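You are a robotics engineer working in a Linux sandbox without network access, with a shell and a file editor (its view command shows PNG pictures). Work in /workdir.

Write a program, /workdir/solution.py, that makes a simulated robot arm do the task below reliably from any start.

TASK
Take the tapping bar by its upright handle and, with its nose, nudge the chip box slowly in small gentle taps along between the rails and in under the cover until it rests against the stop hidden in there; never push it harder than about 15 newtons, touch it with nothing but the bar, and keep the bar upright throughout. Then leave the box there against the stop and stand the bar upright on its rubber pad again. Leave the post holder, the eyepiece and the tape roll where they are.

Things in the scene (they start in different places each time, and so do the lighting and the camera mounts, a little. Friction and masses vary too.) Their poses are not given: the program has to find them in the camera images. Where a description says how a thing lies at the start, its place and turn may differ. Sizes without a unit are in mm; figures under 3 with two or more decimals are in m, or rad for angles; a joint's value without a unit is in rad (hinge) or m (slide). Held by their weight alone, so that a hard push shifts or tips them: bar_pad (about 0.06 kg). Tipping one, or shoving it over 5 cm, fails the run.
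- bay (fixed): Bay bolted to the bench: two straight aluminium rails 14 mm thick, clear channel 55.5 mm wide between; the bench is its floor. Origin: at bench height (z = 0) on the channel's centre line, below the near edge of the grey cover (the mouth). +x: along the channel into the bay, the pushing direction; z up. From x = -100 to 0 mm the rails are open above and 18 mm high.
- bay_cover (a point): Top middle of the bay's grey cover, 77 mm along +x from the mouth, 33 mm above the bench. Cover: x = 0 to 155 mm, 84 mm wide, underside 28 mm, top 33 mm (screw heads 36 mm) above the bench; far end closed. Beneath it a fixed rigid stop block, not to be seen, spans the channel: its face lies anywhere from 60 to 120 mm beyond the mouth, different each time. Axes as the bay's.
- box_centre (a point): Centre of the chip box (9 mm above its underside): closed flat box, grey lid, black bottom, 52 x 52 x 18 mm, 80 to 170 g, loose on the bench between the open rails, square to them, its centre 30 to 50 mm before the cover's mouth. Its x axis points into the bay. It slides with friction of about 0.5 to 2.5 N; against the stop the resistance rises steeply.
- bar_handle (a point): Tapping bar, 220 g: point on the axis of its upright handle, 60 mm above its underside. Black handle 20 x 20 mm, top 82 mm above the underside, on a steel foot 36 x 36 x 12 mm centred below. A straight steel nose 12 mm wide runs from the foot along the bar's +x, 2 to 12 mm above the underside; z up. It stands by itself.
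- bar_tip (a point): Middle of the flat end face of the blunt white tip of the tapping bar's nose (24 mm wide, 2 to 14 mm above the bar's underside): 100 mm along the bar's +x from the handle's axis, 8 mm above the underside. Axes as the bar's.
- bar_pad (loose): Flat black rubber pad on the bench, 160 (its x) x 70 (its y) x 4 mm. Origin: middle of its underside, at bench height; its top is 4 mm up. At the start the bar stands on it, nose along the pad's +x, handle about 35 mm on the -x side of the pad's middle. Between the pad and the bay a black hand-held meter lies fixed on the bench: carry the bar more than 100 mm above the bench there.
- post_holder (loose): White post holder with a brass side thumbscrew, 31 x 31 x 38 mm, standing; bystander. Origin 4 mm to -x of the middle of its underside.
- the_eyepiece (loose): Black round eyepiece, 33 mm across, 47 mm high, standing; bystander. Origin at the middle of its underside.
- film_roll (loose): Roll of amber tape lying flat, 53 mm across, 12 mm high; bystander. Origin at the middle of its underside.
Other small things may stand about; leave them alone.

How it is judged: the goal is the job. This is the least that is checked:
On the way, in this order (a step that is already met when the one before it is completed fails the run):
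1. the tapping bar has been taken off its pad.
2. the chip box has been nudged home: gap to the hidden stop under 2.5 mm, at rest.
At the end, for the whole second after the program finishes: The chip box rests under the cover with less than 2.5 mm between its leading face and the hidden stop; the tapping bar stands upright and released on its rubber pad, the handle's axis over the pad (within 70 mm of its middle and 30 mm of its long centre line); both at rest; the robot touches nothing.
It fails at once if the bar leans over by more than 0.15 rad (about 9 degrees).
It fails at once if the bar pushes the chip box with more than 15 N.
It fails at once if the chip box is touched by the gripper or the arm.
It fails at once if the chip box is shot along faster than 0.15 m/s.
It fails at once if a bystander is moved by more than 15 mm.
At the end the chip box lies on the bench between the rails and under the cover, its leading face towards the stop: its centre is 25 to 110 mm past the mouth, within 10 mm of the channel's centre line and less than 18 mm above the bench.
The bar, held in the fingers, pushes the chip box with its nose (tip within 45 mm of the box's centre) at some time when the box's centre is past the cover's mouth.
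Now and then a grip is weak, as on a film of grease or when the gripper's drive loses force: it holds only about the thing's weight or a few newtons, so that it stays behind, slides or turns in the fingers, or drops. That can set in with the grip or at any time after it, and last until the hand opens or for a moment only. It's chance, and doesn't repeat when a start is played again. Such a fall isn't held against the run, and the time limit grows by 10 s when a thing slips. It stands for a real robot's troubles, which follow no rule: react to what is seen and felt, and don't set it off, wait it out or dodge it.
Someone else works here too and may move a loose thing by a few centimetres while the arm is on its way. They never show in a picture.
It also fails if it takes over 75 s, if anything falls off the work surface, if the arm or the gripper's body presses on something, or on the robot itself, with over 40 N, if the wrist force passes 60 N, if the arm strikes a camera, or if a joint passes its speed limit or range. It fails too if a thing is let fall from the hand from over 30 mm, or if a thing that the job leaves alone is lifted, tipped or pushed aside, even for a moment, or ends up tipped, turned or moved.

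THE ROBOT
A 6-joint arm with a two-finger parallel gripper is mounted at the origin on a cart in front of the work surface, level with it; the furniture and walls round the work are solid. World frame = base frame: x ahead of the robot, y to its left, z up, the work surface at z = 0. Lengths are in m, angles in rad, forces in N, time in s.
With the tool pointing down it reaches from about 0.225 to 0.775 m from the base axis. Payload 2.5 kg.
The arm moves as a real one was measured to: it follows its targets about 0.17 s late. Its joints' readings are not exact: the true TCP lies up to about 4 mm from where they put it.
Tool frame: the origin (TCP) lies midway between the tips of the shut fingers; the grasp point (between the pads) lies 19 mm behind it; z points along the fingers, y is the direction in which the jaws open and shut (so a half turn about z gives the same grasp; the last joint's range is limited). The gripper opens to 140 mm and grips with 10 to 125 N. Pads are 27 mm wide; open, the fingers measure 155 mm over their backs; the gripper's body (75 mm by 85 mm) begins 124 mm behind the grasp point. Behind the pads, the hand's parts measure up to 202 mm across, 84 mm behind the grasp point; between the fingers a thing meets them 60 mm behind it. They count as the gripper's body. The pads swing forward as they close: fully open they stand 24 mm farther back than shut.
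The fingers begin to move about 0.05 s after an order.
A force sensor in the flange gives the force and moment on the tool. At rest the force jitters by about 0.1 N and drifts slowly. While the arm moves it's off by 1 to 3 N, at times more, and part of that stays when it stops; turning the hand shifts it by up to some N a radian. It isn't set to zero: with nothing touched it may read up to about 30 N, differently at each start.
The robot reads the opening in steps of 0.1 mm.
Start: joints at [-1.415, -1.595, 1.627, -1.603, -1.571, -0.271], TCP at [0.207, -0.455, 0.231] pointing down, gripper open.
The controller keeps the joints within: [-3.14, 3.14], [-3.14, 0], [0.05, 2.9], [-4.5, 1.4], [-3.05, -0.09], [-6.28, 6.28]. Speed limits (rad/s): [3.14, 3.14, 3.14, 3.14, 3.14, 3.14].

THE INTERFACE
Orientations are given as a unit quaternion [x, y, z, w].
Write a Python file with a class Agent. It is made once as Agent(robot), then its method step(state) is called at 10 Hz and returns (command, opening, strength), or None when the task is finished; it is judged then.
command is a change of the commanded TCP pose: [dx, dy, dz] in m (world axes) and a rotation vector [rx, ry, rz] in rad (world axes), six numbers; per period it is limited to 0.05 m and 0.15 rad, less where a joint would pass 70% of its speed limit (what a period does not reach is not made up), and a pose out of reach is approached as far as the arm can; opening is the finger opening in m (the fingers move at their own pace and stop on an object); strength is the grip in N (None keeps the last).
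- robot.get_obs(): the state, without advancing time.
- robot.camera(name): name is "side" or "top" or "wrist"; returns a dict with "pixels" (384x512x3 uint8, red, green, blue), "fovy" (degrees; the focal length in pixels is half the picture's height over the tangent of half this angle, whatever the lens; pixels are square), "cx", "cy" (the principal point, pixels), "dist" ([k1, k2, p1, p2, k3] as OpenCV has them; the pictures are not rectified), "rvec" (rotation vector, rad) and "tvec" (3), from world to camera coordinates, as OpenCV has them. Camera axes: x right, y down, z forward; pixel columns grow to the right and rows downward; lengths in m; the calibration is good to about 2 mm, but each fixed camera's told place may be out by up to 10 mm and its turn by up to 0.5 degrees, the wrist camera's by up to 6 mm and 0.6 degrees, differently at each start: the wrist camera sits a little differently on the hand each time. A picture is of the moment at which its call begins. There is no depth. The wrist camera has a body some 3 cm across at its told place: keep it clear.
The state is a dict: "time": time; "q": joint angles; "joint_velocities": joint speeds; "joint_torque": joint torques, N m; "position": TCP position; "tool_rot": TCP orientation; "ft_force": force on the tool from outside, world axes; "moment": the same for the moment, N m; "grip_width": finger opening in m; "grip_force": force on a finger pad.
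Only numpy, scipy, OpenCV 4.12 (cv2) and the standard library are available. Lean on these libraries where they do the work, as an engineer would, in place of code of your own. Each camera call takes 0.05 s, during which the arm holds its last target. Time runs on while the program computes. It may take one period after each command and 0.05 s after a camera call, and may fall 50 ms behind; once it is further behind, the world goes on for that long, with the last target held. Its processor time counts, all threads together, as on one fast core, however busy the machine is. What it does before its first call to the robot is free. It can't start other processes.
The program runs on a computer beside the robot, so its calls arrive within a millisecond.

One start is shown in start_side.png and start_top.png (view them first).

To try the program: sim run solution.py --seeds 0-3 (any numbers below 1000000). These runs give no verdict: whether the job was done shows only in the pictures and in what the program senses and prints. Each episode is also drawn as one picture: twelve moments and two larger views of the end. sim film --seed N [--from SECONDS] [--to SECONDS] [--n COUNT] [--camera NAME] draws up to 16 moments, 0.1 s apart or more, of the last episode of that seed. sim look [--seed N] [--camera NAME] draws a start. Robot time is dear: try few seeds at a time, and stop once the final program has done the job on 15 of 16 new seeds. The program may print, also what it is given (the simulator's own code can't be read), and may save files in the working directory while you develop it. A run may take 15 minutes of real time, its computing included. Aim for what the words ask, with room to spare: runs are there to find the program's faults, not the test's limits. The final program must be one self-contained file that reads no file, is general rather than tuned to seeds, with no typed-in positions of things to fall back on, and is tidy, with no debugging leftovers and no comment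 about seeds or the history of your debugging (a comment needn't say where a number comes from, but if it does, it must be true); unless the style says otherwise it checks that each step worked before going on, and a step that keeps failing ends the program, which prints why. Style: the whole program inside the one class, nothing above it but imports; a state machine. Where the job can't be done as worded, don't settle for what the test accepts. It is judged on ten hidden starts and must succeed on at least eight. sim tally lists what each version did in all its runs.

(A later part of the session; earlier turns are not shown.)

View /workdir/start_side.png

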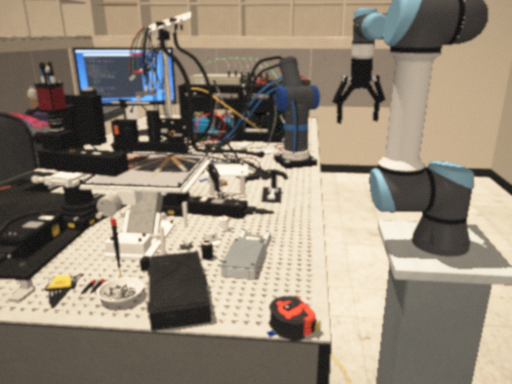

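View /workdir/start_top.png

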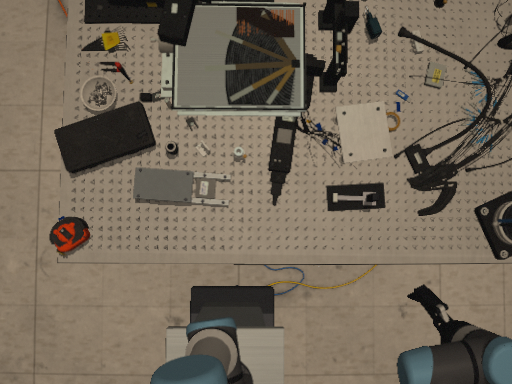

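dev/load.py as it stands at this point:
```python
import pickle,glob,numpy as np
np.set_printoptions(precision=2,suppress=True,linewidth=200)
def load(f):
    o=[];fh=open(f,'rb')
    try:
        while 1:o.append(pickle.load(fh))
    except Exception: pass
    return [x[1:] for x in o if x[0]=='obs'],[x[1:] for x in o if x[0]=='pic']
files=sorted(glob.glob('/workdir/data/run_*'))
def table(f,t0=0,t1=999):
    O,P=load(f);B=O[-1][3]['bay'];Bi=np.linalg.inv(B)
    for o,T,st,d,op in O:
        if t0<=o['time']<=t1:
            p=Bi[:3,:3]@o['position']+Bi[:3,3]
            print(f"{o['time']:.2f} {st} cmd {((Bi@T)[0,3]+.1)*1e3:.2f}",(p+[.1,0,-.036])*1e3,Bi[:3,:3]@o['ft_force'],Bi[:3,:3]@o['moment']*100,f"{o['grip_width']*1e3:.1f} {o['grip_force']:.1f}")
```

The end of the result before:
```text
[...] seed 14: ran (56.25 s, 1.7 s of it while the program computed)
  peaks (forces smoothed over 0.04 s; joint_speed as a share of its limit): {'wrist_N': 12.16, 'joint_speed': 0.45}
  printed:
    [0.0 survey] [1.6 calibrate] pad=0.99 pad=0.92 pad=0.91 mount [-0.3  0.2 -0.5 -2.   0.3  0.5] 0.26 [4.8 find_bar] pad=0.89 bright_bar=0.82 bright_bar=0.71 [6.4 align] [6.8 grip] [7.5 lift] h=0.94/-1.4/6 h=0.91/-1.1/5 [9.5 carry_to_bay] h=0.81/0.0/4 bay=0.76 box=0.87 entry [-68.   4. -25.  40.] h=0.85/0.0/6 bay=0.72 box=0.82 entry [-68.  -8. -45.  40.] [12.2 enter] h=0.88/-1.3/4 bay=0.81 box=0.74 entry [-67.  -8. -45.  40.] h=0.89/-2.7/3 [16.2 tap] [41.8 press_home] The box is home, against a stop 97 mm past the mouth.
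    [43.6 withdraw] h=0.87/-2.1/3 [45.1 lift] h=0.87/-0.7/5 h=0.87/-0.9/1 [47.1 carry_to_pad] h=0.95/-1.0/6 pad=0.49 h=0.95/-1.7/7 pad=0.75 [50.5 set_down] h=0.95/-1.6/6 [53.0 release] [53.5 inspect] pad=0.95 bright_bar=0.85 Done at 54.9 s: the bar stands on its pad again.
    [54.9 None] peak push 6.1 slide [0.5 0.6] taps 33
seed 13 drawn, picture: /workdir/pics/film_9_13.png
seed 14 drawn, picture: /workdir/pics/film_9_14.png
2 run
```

```bash
cd /workdir/dev; python3 -c "
from load import *
import cv2
for f in files[-2:]:
  O,P=load(f)
  if O[-1][0]['time']>57: break
table(f,43.4,54)
P=[p for p in P if p[0]['time']>44]
a=[cv2.putText(cv2.resize(p[1]['pixels'][120:250,110:370,::-1],None,fx=2,fy=2,interpolation=cv2.INTER_CUBIC),'%.1f %s'%(p[0]['time'],p[3]),(5,20),0,.7,(0,0,255),2) for p in P]
a+=[a[0]*0]*9
cv2.imwrite('../pics/z.png',np.vstack([np.hstack(a[i:i+3]) for i in (0,3,6)]))"
```

View /workdir/pics/z.png

View /workdir/pics/film_9_14.png

```text
43.49 withdraw cmd 33.38 [39.49  0.15  5.35] [11.29  0.96  1.25] [ 10.45  -2.06 -33.34] 19.1 39.5
43.59 withdraw cmd 28.18 [37.54  0.15  5.35] [11.92  0.96  1.45] [ 10.55  -2.99 -36.02] 19.1 39.5
43.69 withdraw cmd 21.50 [34.81  0.16  5.34] [12.43  1.91  1.12] [ 10.25  -5.3  -33.83] 19.1 39.5
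43.79 withdraw cmd 13.88 [30.57  0.14  5.35] [11.6   1.09  1.6 ] [ 10.38  -3.53 -33.33] 19.1 39.5
43.89 withdraw cmd 5.93 [24.82  0.12  5.35] [11.51  1.39  2.22] [ 11.85  -1.94 -33.86] 19.1 39.5
43.99 withdraw cmd -1.69 [17.92  0.11  5.34] [11.02  1.57  0.53] [  9.79  -1.86 -33.34] 19.1 39.5
44.09 withdraw cmd -8.37 [10.39  0.1   5.35] [11.13  1.31  1.65] [  9.38  -0.29 -32.29] 19.1 39.5
44.19 withdraw cmd -13.57 [2.82 0.09 5.34] [12.16  0.91  2.57] [ 10.74   1.75 -36.32] 19.1 39.5
44.29 withdraw cmd -16.87 [-4.17  0.1   5.34] [11.02  1.71  2.03] [ 11.25   3.02 -33.58] 19.1 39.5
44.39 withdraw cmd -18.00 [-10.01   0.11   5.34] [10.54  1.58  1.77] [ 10.29   5.46 -32.03] 19.1 39.5
44.49 withdraw cmd -18.00 [-14.24   0.13   5.34] [10.86  0.99  0.85] [ 10.52   5.5  -33.24] 19.1 39.5
44.59 withdraw cmd -18.00 [-16.6    0.14   5.34] [10.78  1.56  1.29] [  9.55   4.19 -32.88] 19.1 39.5
44.69 withdraw cmd -18.00 [-17.53   0.15   5.34] [11.47  1.55  1.1 ] [ 10.6    0.95 -32.75] 19.1 39.5
44.79 lift cmd -18.00 [-17.82   0.16   5.34] [11.67  1.56  0.99] [ 10.3    2.69 -33.26] 19.1 39.5
44.94 lift cmd -18.00 [-17.91   0.21   5.45] [11.4   1.99  0.89] [ 11.19  -1.86 -33.43] 19.1 39.5
45.04 lift cmd -18.00 [-17.93   0.21   6.49] [11.13  1.34  0.54] [  9.77   0.58 -32.62] 19.1 39.5
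45.14 lift cmd -18.00 [-17.94   0.17   8.65] [11.05  1.06  1.74] [ 11.98   0.07 -33.61] 19.1 39.5
45.24 lift cmd -18.00 [-17.96   0.11  10.59] [11.04  1.02  0.79] [  9.39  -0.36 -31.7 ] 19.1 39.5
45.34 lift cmd -18.00 [-17.96   0.11  11.46] [11.14  0.8   0.56] [ 10.    -0.05 -32.87] 19.1 39.5
45.44 set_down cmd -18.55 [-17.96   0.12  11.73] [11.15  1.19  0.6 ] [  9.87  -0.25 -31.5 ] 19.1 39.5
45.59 set_down cmd -18.55 [-17.98  -0.18  11.5 ] [10.78  1.23  1.84] [ 14.45  -2.81 -31.94] 19.1 39.5
45.69 set_down cmd -18.55 [-18.25  -1.58   9.49] [11.21  0.51  1.11] [  7.49   0.47 -33.99] 19.1 39.5
45.79 set_down cmd -18.55 [-18.41  -2.4    8.17] [10.96  0.97  1.43] [ 10.15   0.65 -31.94] 19.1 39.5
45.89 set_down cmd -18.55 [-18.47  -2.72   7.74] [10.9   0.93  1.7 ] [  9.77   1.51 -33.5 ] 19.1 39.5
45.99 set_down cmd -18.55 [-18.49  -2.85   7.57] [10.93  0.49  2.06] [  9.44   1.2  -32.85] 19.1 39.5
46.09 set_down cmd -18.55 [-18.49  -2.89   7.16] [11.    0.73  1.57] [ 11.41   0.19 -33.48] 19.1 39.5
46.19 set_down cmd -18.55 [-18.5   -2.89   6.58] [11.04  0.74  2.13] [ 10.29   0.43 -33.98] 19.1 39.5
46.29 set_down cmd -18.55 [-18.5   -2.89   5.94] [11.41  1.04  1.71] [ 11.28   0.36 -33.22] 19.1 39.5
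46.39 set_down cmd -18.55 [-18.49  -2.89   5.27] [11.11  0.65  1.6 ] [ 11.5    0.29 -33.96] 19.1 39.5
46.49 set_down cmd -18.55 [-18.5   -2.89   4.62] [10.69  0.79  2.31] [ 11.89   1.6  -31.89] 19.1 39.5
46.59 set_down cmd -18.55 [-18.5   -2.89   3.95] [10.83  0.48  2.16] [ 13.95   0.68 -33.81] 19.1 39.5
46.69 set_down cmd -18.55 [-18.5   -2.89   3.28] [10.94  0.91  2.86] [ 14.94   1.64 -32.93] 19.1 39.5
46.79 set_down cmd -18.55 [-18.5   -2.89   2.62] [10.65  0.32  2.01] [ 11.59   1.65 -32.5 ] 19.1 39.5
46.89 set_down cmd -18.55 [-18.5   -2.89   1.95] [10.77  0.32  2.65] [ 13.78   1.07 -31.16] 19.1 39.5
46.99 set_down cmd -18.55 [-18.49  -2.88   1.28] [10.87  0.38  2.29] [ 13.25   0.27 -32.49] 19.1 39.5
47.09 set_down cmd -18.55 [-18.5   -2.89   0.61] [10.16  0.8   2.31] [ 12.99   0.37 -31.59] 19.1 39.5
47.19 set_down cmd -18.55 [-18.49  -2.88  -0.  ] [10.73  1.02  1.73] [ 12.38   1.12 -31.06] 19.1 39.5
47.29 release cmd -18.55 [-18.49  -2.87  -0.3 ] [10.73  0.99  1.84] [ 11.44   1.09 -31.99] 19.1 39.5
47.39 release cmd -18.55 [-18.53  -2.98  -0.3 ] [10.54  1.28  4.04] [ 10.88  -0.86 -32.31] 21.9 0.0
47.49 release cmd -18.55 [-18.55  -3.04  -0.27] [10.55  1.19  4.04] [ 12.33  -0.53 -30.84] 25.9 0.0
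47.59 release cmd -18.55 [-18.55  -3.04  -0.27] [10.81  1.1   3.89] [ 11.53  -0.1  -31.4 ] 34.1 0.0
47.69 release cmd -18.55 [-18.55  -3.04  -0.27] [10.35  0.85  4.16] [ 13.35  -0.65 -31.34] 44.9 0.0
47.79 align cmd -19.09 [-18.55  -3.04  -0.27] [10.27  1.09  3.81] [ 12.73  -1.96 -30.63] 55.0 0.0
47.94 align cmd -19.09 [-18.62  -2.85  -0.25] [10.65  1.15  3.67] [  8.21  -0.96 -29.71] 45.1 0.0
48.04 align cmd -19.09 [-18.85  -1.79  -0.13] [9.84 0.68 4.02] [ 13.95  -3.34 -31.2 ] 36.0 0.0
48.14 grip cmd -19.09 [-18.99  -1.14  -0.04] [10.75  0.58  4.43] [ 12.64  -3.41 -31.18] 36.0 0.0
48.24 grip cmd -19.09 [-19.06  -0.92  -0.  ] [10.84  0.72  4.47] [ 13.75  -0.49 -32.79] 30.4 0.0
48.34 grip cmd -19.09 [-19.08  -0.85  -0.  ] [10.78  0.14  3.8 ] [ 12.73  -1.35 -30.33] 26.2 0.0
48.44 grip cmd -19.09 [-19.09  -0.82   0.  ] [10.73  0.78  4.08] [ 12.06  -3.14 -32.01] 22.2 0.0
48.54 grip cmd -19.09 [-19.11  -0.96   0.13] [10.86  0.17  4.68] [ 10.82 -10.27 -34.14] 19.2 32.8
48.64 grip cmd -19.09 [-19.11  -0.96   0.14] [10.83  0.67  6.08] [  9.32 -11.75 -31.8 ] 19.1 39.4
48.74 grip cmd -19.09 [-19.11  -0.95   0.14] [10.82  0.52  6.16] [ 13.14 -10.67 -31.79] 19.1 39.4
48.84 lift cmd -19.09 [-19.11  -0.95   0.13] [10.94  0.57  6.15] [ 10.81 -10.31 -32.85] 19.1 39.4
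48.94 lift cmd -19.09 [-19.07  -0.82   0.19] [11.2   0.45  2.24] [  9.78   1.59 -32.72] 19.1 38.9
49.04 lift cmd -19.09 [-19.01  -0.59   1.16] [10.99  0.74  1.51] [ 13.98  -0.5  -31.13] 19.1 38.9
49.14 lift cmd -19.09 [-19.02  -0.61   4.02] [10.96  1.69  1.68] [ 12.37   0.85 -30.59] 19.1 38.9
49.24 lift cmd -19.09 [-19.05  -0.69   7.64] [10.63  0.97  1.79] [ 10.01   0.21 -31.64] 19.1 38.9
49.34 lift cmd -19.09 [-19.06  -0.73  10.25] [11.19  0.96  1.04] [  8.87   0.23 -35.14] 19.1 38.9
49.44 lift cmd -19.09 [-19.05  -0.71  11.35] [11.02  1.55  0.74] [  8.22   0.61 -33.57] 19.1 38.9
49.54 set_down cmd -19.86 [-19.05  -0.68  11.7 ] [10.44  1.52  0.56] [  9.52  -1.26 -33.22] 19.1 38.9
49.69 set_down cmd -19.86 [-19.09  -0.81  11.56] [11.5   1.87  1.14] [ 12.26  -0.82 -32.29] 19.1 38.9
49.79 set_down cmd -19.86 [-19.46  -1.31   9.97] [11.16  1.35  1.24] [ 10.91   2.13 -33.07] 19.1 38.9
49.89 set_down cmd -19.86 [-19.69  -1.58   8.93] [10.77  1.74  2.06] [ 13.52   2.12 -33.53] 19.1 38.9
49.99 set_down cmd -19.86 [-19.77  -1.71   8.6 ] [11.1   1.57  1.65] [ 12.01   1.35 -33.92] 19.1 38.9
50.09 set_down cmd -19.86 [-19.8   -1.77   8.45] [10.97  1.74  2.27] [ 10.67   1.13 -31.79] 19.1 38.9
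50.19 set_down cmd -19.86 [-19.81  -1.79   8.05] [11.38  1.82  1.97] [ 12.45   0.43 -32.21] 19.1 38.9
50.29 set_down cmd -19.86 [-19.81  -1.79   7.47] [11.2   1.53  1.41] [ 11.35   0.8  -34.64] 19.1 39.0
50.39 set_down cmd -19.86 [-19.8   -1.79   6.83] [11.1   1.89  2.26] [ 13.64   1.71 -33.98] 19.1 39.0
50.49 set_down cmd -19.86 [-19.8   -1.79   6.17] [10.77  1.87  1.59] [ 14.59   1.29 -31.51] 19.1 39.0
50.59 set_down cmd -19.86 [-19.8   -1.79   5.5 ] [10.89  1.96  1.63] [ 12.66   0.63 -32.77] 19.1 39.0
50.69 set_down cmd -19.86 [-19.8   -1.79   4.84] [11.09  1.57  1.94] [ 11.12   1.32 -32.32] 19.1 39.0
50.79 set_down cmd -19.86 [-19.8   -1.79   4.17] [11.35  0.95  2.26] [ 13.25  -0.02 -31.57] 19.1 39.0
50.89 set_down cmd -19.86 [-19.8   -1.79   3.51] [11.39  1.3   1.59] [ 14.4    2.68 -33.13] 19.1 39.0
50.99 set_down cmd -19.86 [-19.8   -1.79   2.84] [11.33  2.    1.53] [ 12.97   0.75 -34.14] 19.1 39.0
51.09 set_down cmd -19.86 [-19.8   -1.79   2.17] [11.54  1.17  2.02] [ 13.78   0.39 -33.58] 19.1 39.0
51.19 set_down cmd -19.86 [-19.8   -1.79   1.51] [11.54  1.54  1.68] [ 12.53   1.29 -32.42] 19.1 39.0
51.29 set_down cmd -19.86 [-19.8   -1.78   0.89] [11.17  1.81  2.2 ] [ 12.63   1.53 -33.48] 19.1 39.0
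51.39 release cmd -19.86 [-19.8   -1.78   0.6 ] [11.55  1.55  1.46] [ 11.08  -0.19 -32.61] 19.1 39.0
51.49 release cmd -19.86 [-19.83  -1.88   0.58] [11.6   1.61  3.83] [ 11.01  -0.63 -36.37] 21.9 0.0
51.59 release cmd -19.86 [-19.86  -1.94   0.62] [11.51  2.23  3.97] [ 12.98  -0.92 -34.82] 25.9 0.0
51.69 release cmd -19.86 [-19.85  -1.94   0.61] [11.65  2.48  4.26] [ 12.72  -0.96 -34.06] 34.1 0.0
51.79 release cmd -19.86 [-19.86  -1.94   0.62] [11.64  1.89  4.14] [ 12.43  -0.78 -33.98] 44.9 0.0
51.89 align cmd -20.36 [-19.86  -1.94   0.62] [11.44  1.77  4.1 ] [ 11.43   0.6  -35.97] 55.0 0.0
52.04 align cmd -20.36 [-19.88  -1.9    0.58] [11.57  1.88  3.66] [ 11.87  -0.   -33.78] 45.1 0.0
52.14 align cmd -20.36 [-20.13  -1.59   0.27] [11.56  1.76  4.08] [ 11.86  -0.61 -32.17] 36.0 0.0
52.24 grip cmd -20.36 [-20.27  -1.39   0.08] [11.42  1.97  4.03] [ 11.71  -0.86 -33.72] 36.0 0.0
52.34 grip cmd -20.36 [-20.32  -1.34   0.03] [11.43  1.81  3.89] [ 11.58  -1.87 -33.1 ] 30.4 0.0
52.44 grip cmd -20.36 [-20.35  -1.32   0.01] [11.53  1.84  3.69] [ 10.86  -0.09 -33.3 ] 26.2 0.0
52.54 grip cmd -20.36 [-20.35  -1.31   0.  ] [11.48  2.31  4.3 ] [ 11.19  -2.02 -33.35] 22.2 0.0
52.64 grip cmd -20.36 [-20.38  -1.46   0.13] [10.86  1.32  4.35] [  4.19  -9.66 -33.78] 19.2 32.8
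52.74 grip cmd -20.36 [-20.38  -1.45   0.14] [11.44  2.02  5.42] [  9.88 -10.42 -32.93] 19.1 39.4
52.84 grip cmd -20.36 [-20.37  -1.46   0.14] [11.32  1.33  5.75] [  9.08 -11.73 -34.95] 19.1 39.4
52.94 lift cmd -20.36 [-20.36  -1.38   0.05] [11.64  1.41  4.52] [  4.43  -4.46 -33.45] 19.9 5.8
53.04 lift cmd -20.36 [-20.33  -1.28   0.14] [11.38  1.92  3.08] [  6.74  -3.59 -32.99] 19.9 5.4
53.14 lift cmd -20.36 [-20.32  -1.21   1.27] [11.73  1.86  3.02] [ 11.56  -3.41 -33.61] 19.9 5.2
53.24 lift cmd -20.36 [-20.32  -1.23   4.15] [10.65  1.82  2.31] [  9.51  -5.51 -31.9 ] 19.9 4.8
53.34 lift cmd -20.36 [-20.33  -1.31   7.77] [11.73  1.77  3.  ] [ 11.74  -9.21 -34.82] 19.9 4.3
53.44 lift cmd -20.36 [-20.33  -1.36  10.37] [10.96  1.51  2.96] [ 11.94 -12.84 -31.78] 19.9 4.2
53.54 lift cmd -20.36 [-20.33  -1.33  11.47] [11.21  0.88  3.15] [ 10.34 -11.28 -34.54] 19.8 5.2
53.64 set_down cmd -20.64 [-20.32  -1.31  11.82] [11.41  0.77  3.11] [ 10.56  -9.34 -33.7 ] 19.8 5.2
53.79 set_down cmd -20.93 [-20.35  -1.24  12.24] [11.6   1.12  2.66] [ 11.71 -11.6  -34.18] 19.8 5.2
53.89 set_down cmd -20.93 [-20.48  -1.24  14.36] [11.59  0.65  0.47] [ 11.22  -1.38 -36.08] 18.5 42.9
53.99 set_down cmd -20.93 [-20.72  -1.45  17.38] [10.93  0.65  1.04] [  9.01   0.65 -32.5 ] 18.5 42.9
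```

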